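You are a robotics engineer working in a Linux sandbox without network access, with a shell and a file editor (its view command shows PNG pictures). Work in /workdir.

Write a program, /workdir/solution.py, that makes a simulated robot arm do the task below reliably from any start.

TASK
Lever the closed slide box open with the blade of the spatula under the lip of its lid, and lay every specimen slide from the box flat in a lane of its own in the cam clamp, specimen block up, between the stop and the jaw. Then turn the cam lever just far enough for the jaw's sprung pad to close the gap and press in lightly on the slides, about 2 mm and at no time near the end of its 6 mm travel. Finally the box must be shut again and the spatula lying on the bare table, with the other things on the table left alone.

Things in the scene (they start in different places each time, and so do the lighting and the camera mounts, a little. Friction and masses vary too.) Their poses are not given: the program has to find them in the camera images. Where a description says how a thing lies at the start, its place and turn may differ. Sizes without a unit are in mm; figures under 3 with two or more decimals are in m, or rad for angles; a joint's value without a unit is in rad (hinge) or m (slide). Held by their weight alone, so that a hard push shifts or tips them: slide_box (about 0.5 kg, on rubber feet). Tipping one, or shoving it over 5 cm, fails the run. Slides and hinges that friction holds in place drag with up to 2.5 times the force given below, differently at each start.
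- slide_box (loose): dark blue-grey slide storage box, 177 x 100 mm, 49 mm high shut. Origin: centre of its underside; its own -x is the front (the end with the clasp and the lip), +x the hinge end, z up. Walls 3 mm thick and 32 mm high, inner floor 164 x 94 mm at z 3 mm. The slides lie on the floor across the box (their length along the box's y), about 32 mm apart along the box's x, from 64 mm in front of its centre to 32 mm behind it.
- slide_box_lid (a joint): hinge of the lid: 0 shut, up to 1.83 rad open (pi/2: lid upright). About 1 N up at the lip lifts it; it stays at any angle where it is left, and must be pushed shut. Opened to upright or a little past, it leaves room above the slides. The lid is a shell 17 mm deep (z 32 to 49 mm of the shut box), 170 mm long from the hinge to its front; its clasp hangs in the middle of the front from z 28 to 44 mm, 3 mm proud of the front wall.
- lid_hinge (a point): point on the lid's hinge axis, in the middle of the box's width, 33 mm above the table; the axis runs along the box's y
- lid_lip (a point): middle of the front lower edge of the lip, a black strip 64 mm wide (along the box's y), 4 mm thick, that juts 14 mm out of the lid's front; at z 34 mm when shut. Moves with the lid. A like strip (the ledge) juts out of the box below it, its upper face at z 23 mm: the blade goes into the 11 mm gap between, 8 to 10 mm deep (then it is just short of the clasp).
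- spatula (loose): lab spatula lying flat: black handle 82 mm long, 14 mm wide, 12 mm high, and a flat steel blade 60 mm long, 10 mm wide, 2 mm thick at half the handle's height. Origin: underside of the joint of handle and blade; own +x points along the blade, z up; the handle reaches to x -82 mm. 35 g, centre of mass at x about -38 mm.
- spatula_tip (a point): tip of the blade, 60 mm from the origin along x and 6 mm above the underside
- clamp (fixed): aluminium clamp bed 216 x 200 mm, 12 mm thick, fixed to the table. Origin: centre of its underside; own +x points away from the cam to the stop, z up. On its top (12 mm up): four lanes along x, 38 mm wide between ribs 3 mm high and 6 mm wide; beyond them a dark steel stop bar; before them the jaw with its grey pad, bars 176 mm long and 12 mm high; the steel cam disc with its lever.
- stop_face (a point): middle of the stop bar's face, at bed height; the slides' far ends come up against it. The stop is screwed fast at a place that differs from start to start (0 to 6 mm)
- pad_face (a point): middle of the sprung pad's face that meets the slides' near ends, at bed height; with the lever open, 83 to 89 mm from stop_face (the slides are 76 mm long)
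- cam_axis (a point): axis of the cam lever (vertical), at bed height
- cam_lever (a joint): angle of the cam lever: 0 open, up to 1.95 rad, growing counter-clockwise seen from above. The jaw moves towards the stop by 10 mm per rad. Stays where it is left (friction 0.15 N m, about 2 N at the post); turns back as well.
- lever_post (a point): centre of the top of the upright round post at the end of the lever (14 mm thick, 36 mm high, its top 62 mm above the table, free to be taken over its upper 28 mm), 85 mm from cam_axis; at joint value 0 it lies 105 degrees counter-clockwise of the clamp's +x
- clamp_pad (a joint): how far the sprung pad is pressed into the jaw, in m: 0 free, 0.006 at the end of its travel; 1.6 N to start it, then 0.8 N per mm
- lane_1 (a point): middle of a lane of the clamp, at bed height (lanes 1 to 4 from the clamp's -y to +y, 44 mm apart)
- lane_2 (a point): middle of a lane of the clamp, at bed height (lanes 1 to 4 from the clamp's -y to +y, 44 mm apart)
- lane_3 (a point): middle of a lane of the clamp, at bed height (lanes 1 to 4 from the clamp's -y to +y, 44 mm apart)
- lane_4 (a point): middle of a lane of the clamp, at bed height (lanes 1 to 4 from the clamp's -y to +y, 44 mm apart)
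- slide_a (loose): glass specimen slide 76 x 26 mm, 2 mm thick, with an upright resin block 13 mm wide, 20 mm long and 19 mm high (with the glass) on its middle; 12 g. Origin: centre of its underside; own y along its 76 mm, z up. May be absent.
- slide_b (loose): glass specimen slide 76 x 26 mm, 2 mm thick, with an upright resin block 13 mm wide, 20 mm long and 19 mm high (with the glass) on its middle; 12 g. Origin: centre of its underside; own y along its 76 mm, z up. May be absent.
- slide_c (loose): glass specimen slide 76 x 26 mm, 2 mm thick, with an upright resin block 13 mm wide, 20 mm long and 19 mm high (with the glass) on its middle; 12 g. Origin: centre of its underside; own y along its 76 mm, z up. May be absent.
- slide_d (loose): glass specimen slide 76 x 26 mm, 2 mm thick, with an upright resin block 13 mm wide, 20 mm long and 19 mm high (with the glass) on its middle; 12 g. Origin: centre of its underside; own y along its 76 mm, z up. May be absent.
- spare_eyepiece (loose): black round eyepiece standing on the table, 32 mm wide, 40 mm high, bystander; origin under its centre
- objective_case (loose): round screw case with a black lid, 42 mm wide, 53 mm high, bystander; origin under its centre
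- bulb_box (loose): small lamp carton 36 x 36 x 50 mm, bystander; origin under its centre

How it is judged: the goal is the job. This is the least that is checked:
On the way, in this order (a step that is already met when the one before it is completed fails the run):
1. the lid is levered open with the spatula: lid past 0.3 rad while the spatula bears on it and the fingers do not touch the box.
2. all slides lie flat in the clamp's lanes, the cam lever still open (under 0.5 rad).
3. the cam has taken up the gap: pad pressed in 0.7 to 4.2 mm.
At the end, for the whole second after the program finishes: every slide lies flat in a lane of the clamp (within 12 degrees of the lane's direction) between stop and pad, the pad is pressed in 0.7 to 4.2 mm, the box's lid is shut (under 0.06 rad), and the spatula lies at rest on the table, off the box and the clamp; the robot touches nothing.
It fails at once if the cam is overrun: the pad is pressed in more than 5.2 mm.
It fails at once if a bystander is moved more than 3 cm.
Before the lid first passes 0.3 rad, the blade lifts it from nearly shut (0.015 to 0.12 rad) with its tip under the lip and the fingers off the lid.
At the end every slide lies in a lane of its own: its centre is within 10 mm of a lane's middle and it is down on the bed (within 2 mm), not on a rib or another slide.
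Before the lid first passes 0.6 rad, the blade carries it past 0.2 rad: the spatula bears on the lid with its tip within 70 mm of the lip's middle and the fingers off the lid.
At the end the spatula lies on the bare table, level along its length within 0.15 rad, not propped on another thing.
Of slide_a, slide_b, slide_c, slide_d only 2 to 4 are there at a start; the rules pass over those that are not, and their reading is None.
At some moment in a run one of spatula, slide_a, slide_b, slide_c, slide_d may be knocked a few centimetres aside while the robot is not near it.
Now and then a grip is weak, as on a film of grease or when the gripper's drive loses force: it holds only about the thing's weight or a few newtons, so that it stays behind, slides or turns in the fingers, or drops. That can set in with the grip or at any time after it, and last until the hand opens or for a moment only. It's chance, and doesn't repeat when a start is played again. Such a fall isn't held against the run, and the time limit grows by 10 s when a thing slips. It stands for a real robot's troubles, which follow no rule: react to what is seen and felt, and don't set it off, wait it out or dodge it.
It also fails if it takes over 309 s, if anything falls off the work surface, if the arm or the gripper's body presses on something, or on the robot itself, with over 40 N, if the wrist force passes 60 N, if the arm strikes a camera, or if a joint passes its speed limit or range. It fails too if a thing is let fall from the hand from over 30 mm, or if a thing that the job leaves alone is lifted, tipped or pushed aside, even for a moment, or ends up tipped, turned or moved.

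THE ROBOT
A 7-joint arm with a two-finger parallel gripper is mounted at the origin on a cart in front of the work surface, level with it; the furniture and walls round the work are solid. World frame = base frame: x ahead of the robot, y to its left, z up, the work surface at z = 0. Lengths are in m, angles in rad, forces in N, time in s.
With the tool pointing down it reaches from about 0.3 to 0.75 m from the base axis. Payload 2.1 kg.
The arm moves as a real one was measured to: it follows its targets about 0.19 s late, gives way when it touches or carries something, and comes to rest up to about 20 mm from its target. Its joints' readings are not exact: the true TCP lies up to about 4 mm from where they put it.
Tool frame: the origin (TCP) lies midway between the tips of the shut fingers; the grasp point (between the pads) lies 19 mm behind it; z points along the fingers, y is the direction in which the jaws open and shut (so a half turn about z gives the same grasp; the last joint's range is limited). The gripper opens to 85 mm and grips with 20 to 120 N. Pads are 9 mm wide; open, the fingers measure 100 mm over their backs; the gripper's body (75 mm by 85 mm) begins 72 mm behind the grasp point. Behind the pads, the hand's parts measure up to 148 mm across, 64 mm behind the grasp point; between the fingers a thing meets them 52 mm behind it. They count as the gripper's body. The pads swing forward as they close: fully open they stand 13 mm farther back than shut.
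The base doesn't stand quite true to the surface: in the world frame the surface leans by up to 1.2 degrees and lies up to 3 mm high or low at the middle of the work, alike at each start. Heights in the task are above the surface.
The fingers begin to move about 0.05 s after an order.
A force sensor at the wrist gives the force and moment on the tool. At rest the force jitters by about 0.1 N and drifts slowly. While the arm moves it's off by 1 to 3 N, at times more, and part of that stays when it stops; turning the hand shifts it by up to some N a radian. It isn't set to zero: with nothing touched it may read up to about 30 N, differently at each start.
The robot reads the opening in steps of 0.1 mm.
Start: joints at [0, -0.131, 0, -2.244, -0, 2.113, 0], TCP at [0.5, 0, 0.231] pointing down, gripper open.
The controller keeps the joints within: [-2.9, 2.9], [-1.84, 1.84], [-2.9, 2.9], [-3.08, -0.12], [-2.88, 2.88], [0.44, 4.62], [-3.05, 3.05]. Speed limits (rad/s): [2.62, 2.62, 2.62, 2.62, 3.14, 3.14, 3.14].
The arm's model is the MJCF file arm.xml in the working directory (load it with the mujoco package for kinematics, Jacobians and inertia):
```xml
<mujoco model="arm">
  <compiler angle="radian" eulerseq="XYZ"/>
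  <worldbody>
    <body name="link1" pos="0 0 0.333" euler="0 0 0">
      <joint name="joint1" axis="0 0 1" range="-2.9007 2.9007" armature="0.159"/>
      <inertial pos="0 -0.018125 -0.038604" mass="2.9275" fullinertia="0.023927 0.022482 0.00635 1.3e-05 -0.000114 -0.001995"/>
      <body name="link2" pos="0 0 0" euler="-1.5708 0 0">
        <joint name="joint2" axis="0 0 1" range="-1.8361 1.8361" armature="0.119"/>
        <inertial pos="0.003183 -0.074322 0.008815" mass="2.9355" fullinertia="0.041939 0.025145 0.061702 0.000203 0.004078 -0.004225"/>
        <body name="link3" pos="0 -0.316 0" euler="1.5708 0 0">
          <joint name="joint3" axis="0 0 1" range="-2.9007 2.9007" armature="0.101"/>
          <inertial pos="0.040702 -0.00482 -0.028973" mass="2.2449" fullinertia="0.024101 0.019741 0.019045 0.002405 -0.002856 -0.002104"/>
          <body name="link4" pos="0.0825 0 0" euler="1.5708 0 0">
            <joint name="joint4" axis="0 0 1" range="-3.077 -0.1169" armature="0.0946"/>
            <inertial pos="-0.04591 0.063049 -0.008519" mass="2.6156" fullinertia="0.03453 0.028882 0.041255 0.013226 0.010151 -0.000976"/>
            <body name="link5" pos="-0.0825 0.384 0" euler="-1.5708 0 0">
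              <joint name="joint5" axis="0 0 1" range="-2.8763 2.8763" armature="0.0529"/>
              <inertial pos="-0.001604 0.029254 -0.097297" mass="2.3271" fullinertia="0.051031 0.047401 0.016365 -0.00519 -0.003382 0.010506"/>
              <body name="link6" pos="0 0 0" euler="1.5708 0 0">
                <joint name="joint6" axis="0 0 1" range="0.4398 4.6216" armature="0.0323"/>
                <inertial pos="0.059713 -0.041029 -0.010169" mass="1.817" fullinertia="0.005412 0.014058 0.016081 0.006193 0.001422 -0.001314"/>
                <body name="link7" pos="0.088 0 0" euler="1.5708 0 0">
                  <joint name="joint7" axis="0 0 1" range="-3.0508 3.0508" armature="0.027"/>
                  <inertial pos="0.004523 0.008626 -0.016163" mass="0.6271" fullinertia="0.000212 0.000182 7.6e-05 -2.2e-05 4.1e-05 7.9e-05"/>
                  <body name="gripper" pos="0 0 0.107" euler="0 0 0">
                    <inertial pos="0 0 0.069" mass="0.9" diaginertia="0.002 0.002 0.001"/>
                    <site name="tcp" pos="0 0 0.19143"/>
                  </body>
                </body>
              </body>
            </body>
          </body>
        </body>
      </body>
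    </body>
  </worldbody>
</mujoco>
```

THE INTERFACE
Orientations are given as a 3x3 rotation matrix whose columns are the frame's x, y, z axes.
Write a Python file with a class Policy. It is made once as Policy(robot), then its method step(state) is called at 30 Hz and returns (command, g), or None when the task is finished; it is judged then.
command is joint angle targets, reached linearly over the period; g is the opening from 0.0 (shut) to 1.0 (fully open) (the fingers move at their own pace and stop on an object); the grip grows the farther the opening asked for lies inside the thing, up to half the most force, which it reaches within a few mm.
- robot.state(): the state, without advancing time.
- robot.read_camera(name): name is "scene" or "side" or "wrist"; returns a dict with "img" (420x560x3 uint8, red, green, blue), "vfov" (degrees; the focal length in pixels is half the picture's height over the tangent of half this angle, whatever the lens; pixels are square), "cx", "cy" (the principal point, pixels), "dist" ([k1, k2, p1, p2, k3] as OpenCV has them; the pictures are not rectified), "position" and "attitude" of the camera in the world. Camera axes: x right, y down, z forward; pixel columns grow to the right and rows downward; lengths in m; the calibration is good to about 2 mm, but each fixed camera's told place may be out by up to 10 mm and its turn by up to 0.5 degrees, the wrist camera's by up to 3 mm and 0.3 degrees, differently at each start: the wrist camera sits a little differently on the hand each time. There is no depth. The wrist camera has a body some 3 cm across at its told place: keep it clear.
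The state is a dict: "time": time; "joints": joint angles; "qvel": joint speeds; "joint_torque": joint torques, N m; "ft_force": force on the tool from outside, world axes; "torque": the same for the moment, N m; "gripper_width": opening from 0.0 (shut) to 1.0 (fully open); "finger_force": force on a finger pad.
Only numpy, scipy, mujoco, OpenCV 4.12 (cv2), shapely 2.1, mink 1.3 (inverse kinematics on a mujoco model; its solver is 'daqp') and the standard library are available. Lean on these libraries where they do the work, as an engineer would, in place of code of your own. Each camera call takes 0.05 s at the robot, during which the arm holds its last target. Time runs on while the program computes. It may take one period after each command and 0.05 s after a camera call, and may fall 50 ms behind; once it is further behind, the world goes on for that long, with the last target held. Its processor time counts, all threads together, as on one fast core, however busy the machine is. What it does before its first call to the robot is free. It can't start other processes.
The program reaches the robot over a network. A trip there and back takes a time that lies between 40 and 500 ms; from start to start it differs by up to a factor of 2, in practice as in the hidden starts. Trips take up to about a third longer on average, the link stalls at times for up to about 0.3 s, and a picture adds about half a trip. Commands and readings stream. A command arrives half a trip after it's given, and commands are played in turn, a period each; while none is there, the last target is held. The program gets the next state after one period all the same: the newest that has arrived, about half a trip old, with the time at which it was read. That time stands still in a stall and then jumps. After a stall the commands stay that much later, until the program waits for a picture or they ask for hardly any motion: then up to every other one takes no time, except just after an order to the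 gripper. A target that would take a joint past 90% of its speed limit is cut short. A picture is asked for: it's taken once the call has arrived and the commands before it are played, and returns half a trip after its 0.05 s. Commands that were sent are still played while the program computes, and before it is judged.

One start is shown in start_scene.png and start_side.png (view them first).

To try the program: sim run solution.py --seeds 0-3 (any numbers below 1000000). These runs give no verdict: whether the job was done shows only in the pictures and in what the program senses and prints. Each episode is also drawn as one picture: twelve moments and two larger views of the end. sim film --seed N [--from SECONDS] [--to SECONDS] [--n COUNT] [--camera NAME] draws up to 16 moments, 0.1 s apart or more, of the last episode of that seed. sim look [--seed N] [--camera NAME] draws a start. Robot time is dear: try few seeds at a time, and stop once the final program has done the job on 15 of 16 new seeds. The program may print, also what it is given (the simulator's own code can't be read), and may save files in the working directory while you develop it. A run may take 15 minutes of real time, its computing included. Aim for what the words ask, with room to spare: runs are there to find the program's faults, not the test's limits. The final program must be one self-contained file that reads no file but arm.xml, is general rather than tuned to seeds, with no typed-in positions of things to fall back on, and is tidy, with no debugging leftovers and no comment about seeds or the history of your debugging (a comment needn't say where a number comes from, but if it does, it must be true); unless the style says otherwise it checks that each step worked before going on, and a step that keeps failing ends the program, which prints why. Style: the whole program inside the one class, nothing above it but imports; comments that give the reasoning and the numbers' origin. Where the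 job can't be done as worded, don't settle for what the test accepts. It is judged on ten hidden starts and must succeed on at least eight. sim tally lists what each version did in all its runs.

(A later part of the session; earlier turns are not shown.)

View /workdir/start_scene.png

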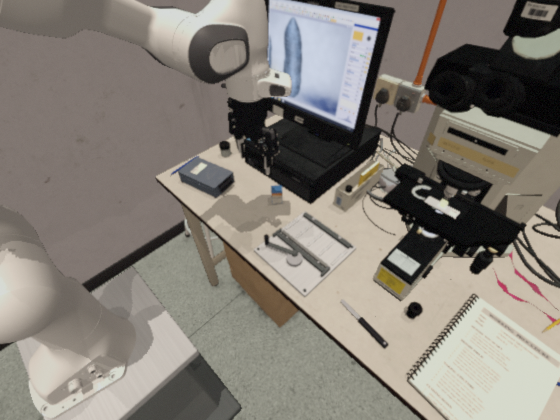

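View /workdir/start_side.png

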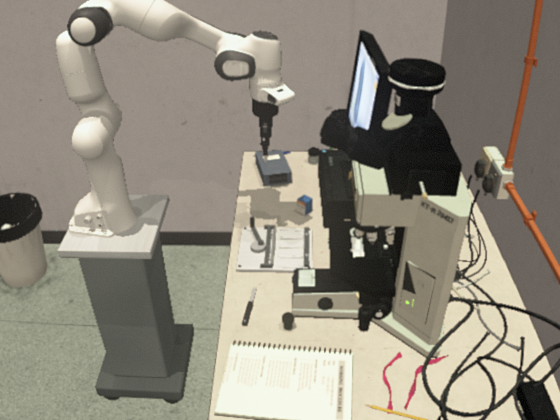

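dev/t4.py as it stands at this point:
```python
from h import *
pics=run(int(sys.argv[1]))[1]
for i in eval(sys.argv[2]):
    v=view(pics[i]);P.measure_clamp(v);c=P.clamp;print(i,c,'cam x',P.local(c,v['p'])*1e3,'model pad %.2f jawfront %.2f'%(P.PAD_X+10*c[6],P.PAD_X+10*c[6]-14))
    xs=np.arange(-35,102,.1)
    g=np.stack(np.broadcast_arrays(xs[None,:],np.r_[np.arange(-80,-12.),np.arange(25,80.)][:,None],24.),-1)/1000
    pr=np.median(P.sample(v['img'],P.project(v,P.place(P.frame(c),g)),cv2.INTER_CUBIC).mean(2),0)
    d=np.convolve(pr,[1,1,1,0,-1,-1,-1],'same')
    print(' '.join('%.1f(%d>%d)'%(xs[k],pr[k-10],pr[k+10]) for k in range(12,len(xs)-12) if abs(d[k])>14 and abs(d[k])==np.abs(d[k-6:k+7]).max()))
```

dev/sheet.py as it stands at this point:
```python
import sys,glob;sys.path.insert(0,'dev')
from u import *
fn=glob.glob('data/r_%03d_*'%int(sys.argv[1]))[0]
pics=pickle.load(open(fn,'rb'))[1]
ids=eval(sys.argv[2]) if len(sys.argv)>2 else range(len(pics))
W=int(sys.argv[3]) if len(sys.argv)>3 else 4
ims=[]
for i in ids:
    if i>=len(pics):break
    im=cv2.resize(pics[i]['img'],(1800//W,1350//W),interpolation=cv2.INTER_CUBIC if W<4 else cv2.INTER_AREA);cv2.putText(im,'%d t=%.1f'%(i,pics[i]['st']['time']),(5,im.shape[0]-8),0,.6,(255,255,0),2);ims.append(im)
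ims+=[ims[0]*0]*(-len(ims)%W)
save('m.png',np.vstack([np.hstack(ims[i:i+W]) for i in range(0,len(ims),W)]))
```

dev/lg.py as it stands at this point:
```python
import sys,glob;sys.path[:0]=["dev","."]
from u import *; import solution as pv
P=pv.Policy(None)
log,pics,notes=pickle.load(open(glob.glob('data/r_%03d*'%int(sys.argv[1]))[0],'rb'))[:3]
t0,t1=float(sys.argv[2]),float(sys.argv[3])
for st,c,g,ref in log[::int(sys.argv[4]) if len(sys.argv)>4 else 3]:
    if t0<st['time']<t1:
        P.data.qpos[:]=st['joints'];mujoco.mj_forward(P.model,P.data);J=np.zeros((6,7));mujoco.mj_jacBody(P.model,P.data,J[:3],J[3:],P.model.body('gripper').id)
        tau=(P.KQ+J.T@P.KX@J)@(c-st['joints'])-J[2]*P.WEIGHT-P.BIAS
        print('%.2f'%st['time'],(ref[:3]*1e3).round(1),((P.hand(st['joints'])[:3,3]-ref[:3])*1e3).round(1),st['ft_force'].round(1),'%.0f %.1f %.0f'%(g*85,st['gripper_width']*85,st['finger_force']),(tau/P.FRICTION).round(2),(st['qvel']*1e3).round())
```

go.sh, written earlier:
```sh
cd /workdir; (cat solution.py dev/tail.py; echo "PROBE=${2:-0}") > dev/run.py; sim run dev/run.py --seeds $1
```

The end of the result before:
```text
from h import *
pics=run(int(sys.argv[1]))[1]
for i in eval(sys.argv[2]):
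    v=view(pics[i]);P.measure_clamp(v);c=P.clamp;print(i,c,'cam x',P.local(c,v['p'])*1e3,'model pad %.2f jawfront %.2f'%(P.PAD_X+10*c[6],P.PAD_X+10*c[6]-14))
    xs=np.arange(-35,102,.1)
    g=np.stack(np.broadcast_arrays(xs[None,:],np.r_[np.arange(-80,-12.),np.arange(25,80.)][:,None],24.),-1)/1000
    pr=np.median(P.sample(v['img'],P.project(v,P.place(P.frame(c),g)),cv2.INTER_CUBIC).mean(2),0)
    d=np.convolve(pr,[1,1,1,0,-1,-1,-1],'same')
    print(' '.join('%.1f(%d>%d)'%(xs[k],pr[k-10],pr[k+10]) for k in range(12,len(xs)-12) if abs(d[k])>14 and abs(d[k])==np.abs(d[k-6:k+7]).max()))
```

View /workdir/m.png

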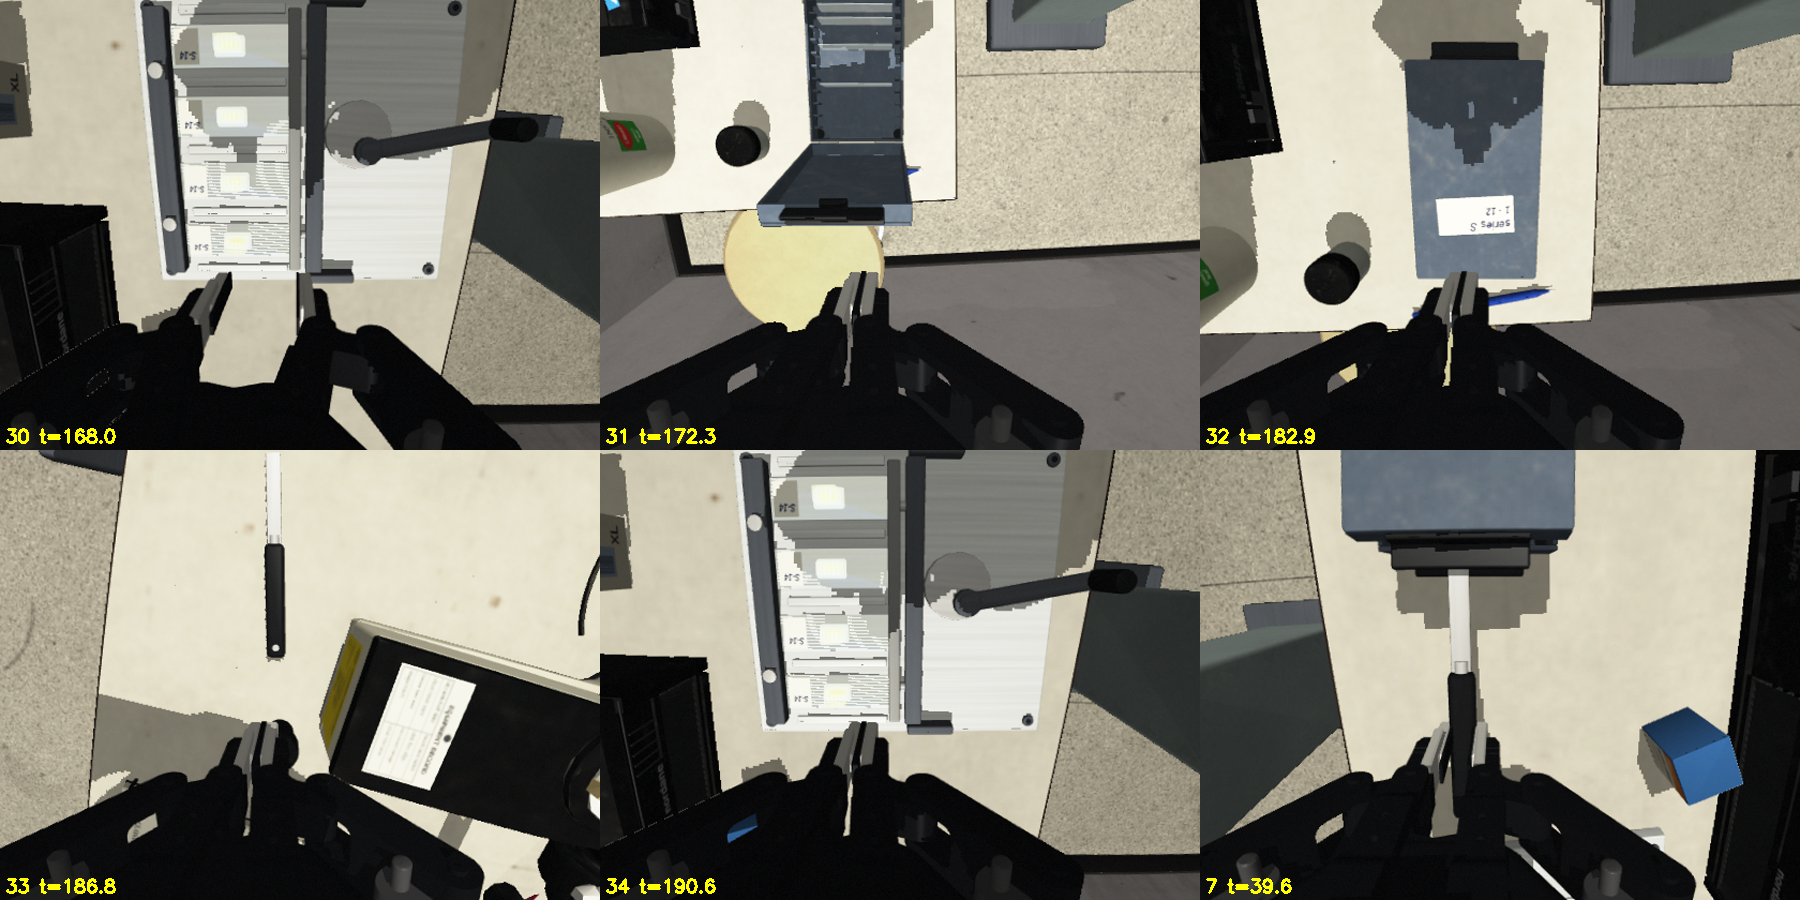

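```bash
cd /workdir && python dev/t4.py 6 '[15,27,29,30,34]'; python dev/t4.py 5 '[15,19,21,22,26]'
```

```bash
cd /workdir && sh dev/go.sh 4-7
```

```text
15 [ 0.53   -0.0979  0.0008  0.0562 -0.0016 -0.0065  0.0231 84.7373 -0.0652] cam x [  3.5778 -16.3241 260.5729] model pad -4.17 jawfront -18.17
-30.2(128>42) -24.3(45>61) -22.1(60>45) -17.3(39>126) -11.9(124>69) -5.0(72>74) -3.7(62>127) 0.9(126>197) 5.9(197>223) 9.1(223>199) 27.6(194>227) 47.4(228>195) 56.8(197>142) 64.0(144>157) 65.1(156>173) 67.3(175>225) 80.0(228>75) 84.7(23>89) 98.2(80>235)
27 [ 0.53   -0.0979  0.0012  0.0559 -0.0012 -0.009   0.0238 84.5571 -0.0365] cam x [  3.5325 -16.8697 260.3258] model pad -4.16 jawfront -18.16
-29.9(129>40) -22.2(43>45) -19.0(46>30) -17.3(45>123) -12.1(123>67) -5.0(71>73) -3.8(62>124) -0.4(122>151) 28.3(194>223) 47.2(231>194) 57.2(190>142) 66.1(142>177) 67.6(175>174) 69.4(166>216) 70.6(218>228) 71.3(216>225) 72.3(224>223) 79.8(228>76) 84.6(24>87) 98.0(79>233)
29 [ 0.53   -0.098   0.0012  0.0558 -0.0011 -0.009   0.0234 84.6056 -0.0578] cam x [  3.8661 -17.3042 260.0876] model pad -4.17 jawfront -18.17
-30.3(116>39) -18.6(41>37) -17.3(28>115) -12.1(114>62) -3.3(59>210) -0.2(210>147) 28.2(183>215) 47.4(221>181) 57.2(179>133) 69.2(140>162) 70.5(163>146) 72.1(146>187) 74.6(184>214) 79.1(213>119) 80.8(122>17) 84.6(21>78) 98.0(73>224)
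30 [ 0.53   -0.0978  0.0006  0.0561 -0.0015 -0.0079  1.4883 84.7925  2.5225] cam x [  3.8937 -17.5491 260.5347] model pad 10.48 jawfront -3.52
-20.1(121>124) -19.3(122>121) -15.4(122>39) -3.2(38>122) -0.2(122>66) 7.8(68>188) 34.6(191>223) 36.7(224>217) 38.4(217>224) 54.5(226>191) 63.9(190>150) 65.8(150>160) 68.5(165>194) 70.1(193>213) 71.5(210>187) 72.9(194>226) 81.1(197>16) 84.7(22>86) 98.2(78>232)
34 [ 0.53   -0.0977  0.0006  0.0559 -0.0019 -0.0073  1.4892 84.7797  2.5748] cam x [  3.1836 -18.6014 260.6659] model pad 10.49 jawfront -3.51
-15.3(124>42) -3.1(40>126) -0.1(126>68) 7.8(70>193) 34.8(195>228) 54.7(230>195) 63.5(197>203) 65.3(202>193) 66.4(214>178) 67.7(178>214) 68.8(196>230) 81.1(201>17) 84.7(23>89) 98.2(80>235)
15 [ 0.5182 -0.1109  0.0005  0.0823 -0.0003 -0.0044  0.1444 85.2425  0.0123] cam x [  3.3055 -13.554  257.1453] model pad -2.96 jawfront -16.96
-32.0(236>214) -31.1(201>240) -29.1(240>80) -27.6(98>96) -17.4(97>53) -16.0(39>167) -15.1(76>230) -11.4(235>159) -10.1(171>198) -3.6(199>95) -1.8(91>238) 2.1(238>203) 58.2(209>235) 61.0(236>211) 62.3(218>221) 63.8(220>234) 65.8(234>214) 67.2(220>217) 68.1(213>212) 72.9(218>230) 74.1(225>208) 75.3(213>235) 81.2(240>35) 85.2(37>98) 98.6(92>241)
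19 [ 0.5182 -0.1108  0.0003  0.0822 -0.0015 -0.0044  0.145  85.3225  0.0352] cam x [  3.2528 -13.745  257.3035] model pad -2.95 jawfront -16.95
-33.7(238>219) -32.7(228>178) -31.4(195>237) -29.1(238>78) -17.6(97>46) -15.9(40>168) -14.9(90>236) -11.2(237>173) -10.0(182>197) -3.6(198>98) -1.6(98>238) 1.6(238>191) 2.5(218>209) 58.2(207>226) 61.2(228>196) 62.8(201>221) 67.2(217>214) 68.4(218>181) 69.3(210>196) 72.4(215>223) 74.0(222>205) 75.7(206>236) 81.2(238>36) 85.4(37>98) 98.7(90>241)
21 [ 0.5182 -0.111   0.0003  0.082  -0.0022 -0.0044  0.1441 85.2868  0.0102] cam x [  3.982  -14.5545 258.2215] model pad -2.96 jawfront -16.96
-33.4(237>226) -32.0(229>225) -29.1(240>83) -27.6(101>95) -17.3(94>60) -16.1(43>158) -15.1(76>231) -11.4(236>162) -10.0(172>197) -3.6(197>94) -1.4(104>238) 2.1(237>200) 58.3(206>235) 60.7(235>197) 64.2(211>222) 66.5(221>218) 67.2(213>213) 68.6(217>187) 70.3(187>213) 74.2(216>206) 75.6(206>235) 81.1(238>40) 85.3(37>98) 98.7(90>240)
22 [ 0.5183 -0.1107 -0.0002  0.0831 -0.0029 -0.004   1.5579 85.3894  2.7528] cam x [  4.2335 -14.7909 258.8395] model pad 11.18 jawfront -2.82
-18.2(237>236) -16.3(236>203) -15.0(239>74) -3.6(98>75) -2.5(63>155) -1.5(84>226) 0.0(212>169) 7.3(195>104) 9.1(113>210) 63.9(207>230) 67.1(230>201) 68.7(201>222) 71.4(225>179) 72.3(221>201) 75.2(204>205) 76.1(187>236) 81.6(213>31) 85.4(36>98) 98.7(90>241)
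26 [ 0.5183 -0.1107 -0.0003  0.0828 -0.0036 -0.004   1.5585 85.4188  2.7871] cam x [  4.0405 -15.8426 258.5516] model pad 11.18 jawfront -2.82
-17.0(237>223) -15.1(213>79) -3.9(99>59) -2.6(66>149) -1.6(78>217) -0.1(191>155) 1.2(163>199) 7.7(197>124) 8.9(136>210) 64.1(206>234) 66.4(234>210) 71.2(215>212) 72.5(211>210) 75.9(195>236) 80.0(236>192) 81.6(212>31) 85.3(36>98) 98.8(91>240)
```

```text
seed 4: ran (152.65 s, 6.39 s of it while the program computed)
  peaks (forces smoothed over 0.04 s; joint_speed as a share of its limit): {'wrist_N': 11.09, 'joint_speed': 0.66}
  printed:
       19.2 #4 touch 1.5 15.7 [-1.1  1. ]
       28.9 #6 touch 1.2 10.1 [0.6 0.6]
      47.1 s  lid open at 1.73 rad
       56.2 #10 touch 1.5 10.4 [-0.8  0.6]
       63.3 #12 scores [0.93 0.79]
       81.2 #14 touch 1.5 11.6 [-0.2  0.8]
      83.0 s  slide laid in lane 1
       96.2 #17 scores [0.8]
       103.2 #18 touch 1.5 11.6 [-1.2 -0.6]
     105.0 s  slide laid in lane 2
       106.7 #19 lanes {0: (0.1, 1.7), 1: (-1.3, 0.5)} astray []
       111.5 #21 scores [0.76 0.76]
       111.5 #21 lanes {1: (-1.2, 0.2), 0: (0.4, 1.9)} astray []
       127.8 #22 lever 1.367 stop 83.55 direct 2.68 geom 1.72
       127.8 #22 lanes {1: (-1.4, -0.2), 0: (-1.3, 1.2)} astray []
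     127.8 s  2 slides clamped, pad pressed in 2.2 mm
       140.0 #23 touch 5 16.3 [1.1 1.6]
     142.3 s  lid shut at 0.012 rad
       151.0 #26 lever 1.367 stop 83.53 direct 2.70 geom 1.74
       151.0 #26 lanes {0: (-1.4, 1.2), 1: (-1.3, -0.1)} astray []
     151.0 s  done
    lids [-0.002, 0.168, 0.417, 0.979, 1.733, 1.742, 0.012] count 2 lag 0.24 box [0.5168 0.2137 1.3876] spat [ 0.4593 -0.334   1.4473] [ 0.4573 -0.3315  1.4675]
    saved 9
seed 5: ran (148.32 s, 6.59 s of it while the program computed)
  peaks (forces smoothed over 0.04 s; joint_speed as a share of its limit): {'wrist_N': 6.12, 'joint_speed': 0.66}
  printed:
       19.8 #4 touch 1.5 14.6 [-1.   0.9]
       30.4 #6 touch 1.2 9.3 [0.5 0.4]
      45.8 s  lid open at 1.69 rad
       53.2 #10 touch 1.5 10.5 [-0.9  0.9]
       60.9 #12 scores [0.84 0.78]
       77.0 #14 touch 1.5 12.0 [-1.   0.7]
      78.9 s  slide laid in lane 1
       80.8 #15 scores [0.73]
       92.0 #17 scores [0.72]
       99.1 #18 touch 1.5 12.0 [-1.1  0.4]
     100.9 s  slide laid in lane 2
       102.7 #19 scores [0.77 0.73]
       102.7 #19 lanes {1: (-2.6, 0.2), 0: (-2.3, 2.0)} astray []
       108.2 #21 scores [0.74 0.7 ]
       108.2 #21 lanes {1: (-2.7, 0.2), 0: (-2.3, 2.2)} astray []
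       123.0 #22 lever 1.055 stop 80.11 direct 2.65 geom 2.04
       123.0 #22 scores [0.8  0.77]
       123.0 #22 lanes {1: (-1.5, 0.2), 0: (-1.4, 2.2)} astray []
     123.0 s  2 slides clamped, pad pressed in 2.3 mm
       135.8 #23 touch 5 15.7 [0.1 0.4]
     138.3 s  lid shut at 0.007 rad
       146.4 #26 lever 1.055 stop 80.11 direct 2.53 geom 2.03
       146.4 #26 scores [0.77 0.74]
       146.4 #26 lanes {1: (-1.3, 0.3), 0: (-1.3, 1.9)} astray []
     146.4 s  done
    lids [-0.003, 0.182, 0.438, 0.992, 1.687, 1.749, 0.007] count 2 lag 0.28 box [0.4911 0.3022 1.5759] spat [ 0.4627 -0.3401  1.5452] [ 0.4615 -0.3379  1.5578]
    saved 7
seed 6: ran (202.83 s, 12.04 s of it while the program computed)
  peaks (forces smoothed over 0.04 s; joint_speed as a share of its limit): {'wrist_N': 7.01, 'joint_speed': 0.65}
  printed:
       19.1 #4 touch 1.5 17.8 [-1.6  1.4]
       20.4 #4 WEAK spatula 27.067622950819672 0.0
       30.0 #6 touch 1.2 6.2 [0.8 0.5]
      49.1 s  lid open at 1.69 rad
       58.1 #10 touch 1.5 10.8 [-1.   0.6]
       80.9 #14 touch 1.5 13.3 [-0.5  0.3]
      82.7 s  slide laid in lane 1
       84.7 #15 scores [0.75]
       95.5 #17 scores [0.75]
       102.9 #18 touch 1.5 13.0 [-1.5  0.4]
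     104.7 s  slide laid in lane 2
       106.3 #19 scores [0.79 0.76]
       106.3 #19 lanes {1: (-1.8, 1.4), 0: (-0.4, 0.6)} astray []
       108.9 #20 scores [0.79]
       116.5 #21 scores [0.78 0.76]
       124.1 #22 touch 1.5 12.7 [-0.9 -0.3]
     125.9 s  slide laid in lane 3
       127.3 #23 scores [0.82 0.81 0.77]
       127.3 #23 lanes {2: (-0.8, 0.3), 1: (-1.5, 1.4), 0: (-0.6, 0.5)} astray []
       132.1 #25 scores [0.75]
     132.1 s  clamping the slides: a slide has left its lane
       132.6 #26 scores [0.75 0.71]
       138.5 #29 scores [0.77]
       140.3 #30 scores [0.76 0.71]
     142.2 s  clamping the slides: a slide is missing
       144.1 #32 scores [0.73 0.72]
       150.1 #35 scores [0.77]
       151.9 #36 scores [0.75 0.73 0.7 ]
     153.8 s  clamping the slides: a slide is missing
       155.8 #38 scores [0.74 0.71]
       161.8 #41 scores [0.76]
       163.6 #42 scores [0.74 0.73]
     165.5 s  clamping the slides: a slide is missing
       167.5 #44 scores [0.75]
       173.5 #47 scores [0.77]
       175.3 #48 scores [0.71 0.71]
     177.3 s  clamping the slides: a slide is missing
       179.3 #50 scores [0.77 0.7 ]
       185.6 #53 scores [0.77]
       187.4 #54 scores [0.74 0.71]
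     189.2 s  clamping the slides: a slide is missing
       191.3 #56 scores [0.76 0.72]
       197.4 #59 scores [0.76]
       199.2 #60 scores [0.74 0.71]
     201.1 s  clamping the slides: a slide is missing
     201.1 s  giving up: clamping the slides failed 7 times, last because a slide is missing
    lids [-0.01, 0.144, 0.406, 0.979, 1.687] count 3 lag 0.24 box [0.5516 0.2594 1.5768] spat [ 0.5101 -0.322   1.7333] [ 0.5074 -0.3211  1.7513]
    saved 10
seed 7: ran (144.62 s, 6.16 s of it while the program computed)
  peaks (forces smoothed over 0.04 s; joint_speed as a share of its limit): {'wrist_N': 8.96, 'joint_speed': 0.66}
  printed:
       18.7 #4 touch 1.5 17.2 [-1.3  0.7]
       29.3 #6 touch 1.2 5.9 [0.7 0.4]
      45.3 s  lid open at 1.69 rad
       52.5 #10 touch 1.5 10.7 [-0.6  0.6]
       75.8 #14 touch 1.5 13.7 [-0.2  0.4]
      77.6 s  slide laid in lane 1
       96.0 #18 touch 1.5 13.5 [-0.9  0.3]
      97.8 s  slide laid in lane 2
       99.3 #19 lanes {1: (-1.1, 1.7), 0: (-1.1, 1.9)} astray []
       104.6 #21 lanes {1: (-1.0, 1.8), 0: (-0.4, 2.0)} astray []
       119.8 #22 lever 1.193 stop 81.66 direct 2.57 geom 1.88
       119.8 #22 lanes {1: (-1.4, 1.5), 0: (-1.4, 1.7)} astray []
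     119.8 s  2 slides clamped, pad pressed in 2.2 mm
       132.4 #23 touch 5 13.8 [ 0.4 -0.4]
     134.7 s  lid shut at -0.005 rad
       143.0 #26 lever 1.194 stop 81.62 direct 2.64 geom 1.92
       143.0 #26 lanes {1: (-1.3, 1.2), 0: (-1.3, 1.7)} astray []
     143.0 s  done
    lids [-0.017, 0.164, 0.425, 0.993, 1.685, 1.747, -0.005] count 2 lag 0.22 box [0.5468 0.2597 1.4771] spat [ 0.5149 -0.4005  1.4815] [ 0.5126 -0.3975  1.494 ]
    saved 8
seed 4 drawn, picture: /workdir/pics/film_14_4.png
seed 5 drawn, picture: /workdir/pics/film_14_5.png
seed 6 drawn, picture: /workdir/pics/film_14_6.png
seed 7 drawn, picture: /workdir/pics/film_14_7.png
4 run
```

```bash
cd /workdir && python dev/sheet.py 10 '[23,25,26,29,30,12]' 3; python dev/lg.py 10 19.5 21.6 2 | cut -c1-110
```

View /workdir/m.png

```text
19.52 [ 516.3 -350.2    6.4] [-1.1  1.3 -0.1] [-3.9 10.7  1.9] 27 27.1 0 [ 0.85 -1.14 -0.18 -0.55  1.06 -0.79 
19.58 [ 516.3 -350.2    6.4] [-0.9  1.6 -0.1] [-3.8 10.6  1.9] 27 27.1 0 [ 0.75 -1.13 -0.3  -0.56  1.05 -0.78 
19.65 [ 516.3 -350.2    6.4] [-0.7  1.8 -0.1] [-3.8 10.7  1.9] 27 27.1 0 [-1.34  0.96 -0.37  1.34  0.02  1.31 
19.71 [ 516.3 -350.2    6.4] [-0.6  1.9 -0.1] [-3.7 10.6  2. ] 27 27.1 0 [-1.4   0.96 -0.43  1.33  0.02  1.31 
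19.77 [ 516.3 -350.2    6.4] [-0.6  2.  -0. ] [-3.8 10.6  2. ] 27 27.1 0 [-1.41  0.97 -0.45  1.33  0.02  1.31 
19.85 [ 516.3 -350.2    6.4] [-0.6  2.  -0.1] [-3.8 10.5  2. ] 27 27.1 0 [-1.41  0.96 -0.45  1.34  0.02  1.31 
19.92 [ 516.3 -350.2    6.4] [-0.4  1.7  0. ] [-3.7 10.7  1.8] 27 27.1 0 [-1.37  0.99 -0.4   1.28  0.02  1.27 
19.96 [ 516.3 -350.2    6.4] [-0.3  1.4  0.2] [-3.7 10.7  2.1] 27 27.1 0 [-1.31  1.04 -0.34  1.2   0.02  1.22 
20.05 [ 516.3 -350.2    6.4] [-0.3  0.8  0.3] [-3.7 11.1  2.1] 27 27.1 0 [-1.15  1.09 -0.17  1.08  0.01  1.17 
20.10 [ 516.3 -350.2    6.4] [-0.3  0.5  0.4] [-3.8 10.8  2. ] 0 27.1 0 [-1.13  1.17 -0.1   1.06  0.01  1.18 -
20.15 [ 516.3 -350.2    6.4] [-0.3  0.4  0.5] [-3.8 11.1  2.1] 0 27.1 0 [-1.08  1.18 -0.05  1.03  0.01  1.17 -
20.15 [ 516.3 -350.2    6.4] [-0.3  0.4  0.5] [-3.8 11.1  2.1] 0 27.1 0 [-1.08  1.18 -0.05  1.03  0.01  1.17 -
20.15 [ 516.3 -350.2    6.4] [-0.3  0.4  0.5] [-3.8 11.1  2.1] 0 27.1 0 [-1.08  1.18 -0.05  1.03  0.01  1.17 -
20.38 [ 516.3 -350.2    6.4] [-0.3  0.2  0.4] [-3.8 10.9  1.9] 0 27.1 0 [-1.05  1.16 -0.01  1.04  0.01  1.17 -
20.44 [ 516.3 -350.2    6.6] [-0.3  0.2  0.1] [-3.8 11.   2. ] 0 26.5 0 [-1.07 -1.95 -0.02 -0.42 -1.01 -0.88  
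20.51 [ 516.3 -350.2    8.3] [-0.2  0.2 -1.6] [-3.9 11.   2.1] 0 17.4 0 [-1.1  -4.   -0.03  0.58 -1.09 -0.8   
20.57 [ 516.3 -350.2   12.2] [ 0.3 -0.1 -4.9] [-3.4 10.6  2.9] 0 9.9 61 [-1.13 -6.2  -0.04  1.6  -1.22 -0.88  
20.62 [ 516.3 -350.2   18.5] [  0.6  -0.4 -11.1] [-3.7 10.4  1.8] 0 9.9 61 [-1.12 -8.78  0.01  2.97 -1.41 -0.9
20.71 [ 516.3 -350.2   27. ] [  0.5  -0.4 -19.8] [-3.8 11.   3. ] 0 9.9 61 [ -1.11 -11.61   0.06   4.72  -1.64
20.77 [ 516.3 -350.2   37.1] [  0.6  -0.5 -30. ] [-3.8 11.   2.7] 0 9.9 61 [ -1.08 -14.36   0.14   6.59  -1.87
20.85 [ 516.3 -350.2   48.2] [  0.4  -0.4 -40.8] [-3.9 10.5  1.3] 0 9.9 61 [ -1.05 -16.88   0.22   8.47  -2.07
20.92 [ 516.3 -350.2   59.2] [  0.   -0.1 -50.7] [-3.9 10.7  0.9] 0 9.9 61 [ -1.01 -18.72   0.32  11.96  -2.21
20.98 [ 516.3 -350.2   69.4] [ -0.1   0.1 -57.5] [-4.4 11.1  0.7] 0 9.9 61 [ -0.99 -19.46   0.36  12.86  -2.27
21.04 [ 516.3 -350.2   77.9] [ -0.1   0.1 -61.1] [-4.1  9.8  0.3] 0 9.9 61 [ -1.   -19.19   0.36  13.05  -2.25
21.10 [ 516.3 -350.2   84.2] [  0.1   0.1 -60.7] [-3.1 10.2  1.2] 0 9.9 61 [ -1.01 -17.9    0.34  12.45  -2.16
21.18 [ 516.3 -350.2   88.1] [  0.4  -0.1 -52.5] [-4.3 10.7  0.6] 0 9.9 61 [ -1.05 -14.75   0.24  10.49  -1.92
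21.23 [ 516.3 -350.2   89.7] [  0.6  -0.2 -46.2] [-3.7 11.3  1. ] 0 9.9 61 [ -1.07 -12.7    0.18   9.16  -1.76
21.31 [ 516.3 -350.2   90. ] [  0.6  -0.3 -34.3] [-3.7 11.   1.2] 0 9.9 61 [-1.1  -9.93  0.09  7.22 -1.51 -1.6
21.38 [ 516.3 -350.2   90. ] [  0.7  -0.3 -24.1] [-3.1 11.1  2. ] 0 9.9 61 [-1.13 -7.77  0.01  5.62 -1.32 -1.4
21.45 [ 516.3 -350.2   90. ] [  0.7  -0.3 -14.5] [-3.7 11.2  2.6] 0 9.9 61 [-1.13 -5.11 -0.03  3.72 -1.15 -1.2
21.51 [ 516.3 -350.2   90. ] [ 0.5 -0.2 -8.8] [-3.5 10.9  2.2] 0 9.9 61 [-1.13 -3.55 -0.06  2.62 -1.06 -1.11  
21.56 [ 516.3 -350.2   90. ] [ 0.3 -0.1 -5.4] [-3.9 10.5  2.2] 0 9.9 61 [-1.11 -2.61 -0.06  1.96 -1.   -1.
```

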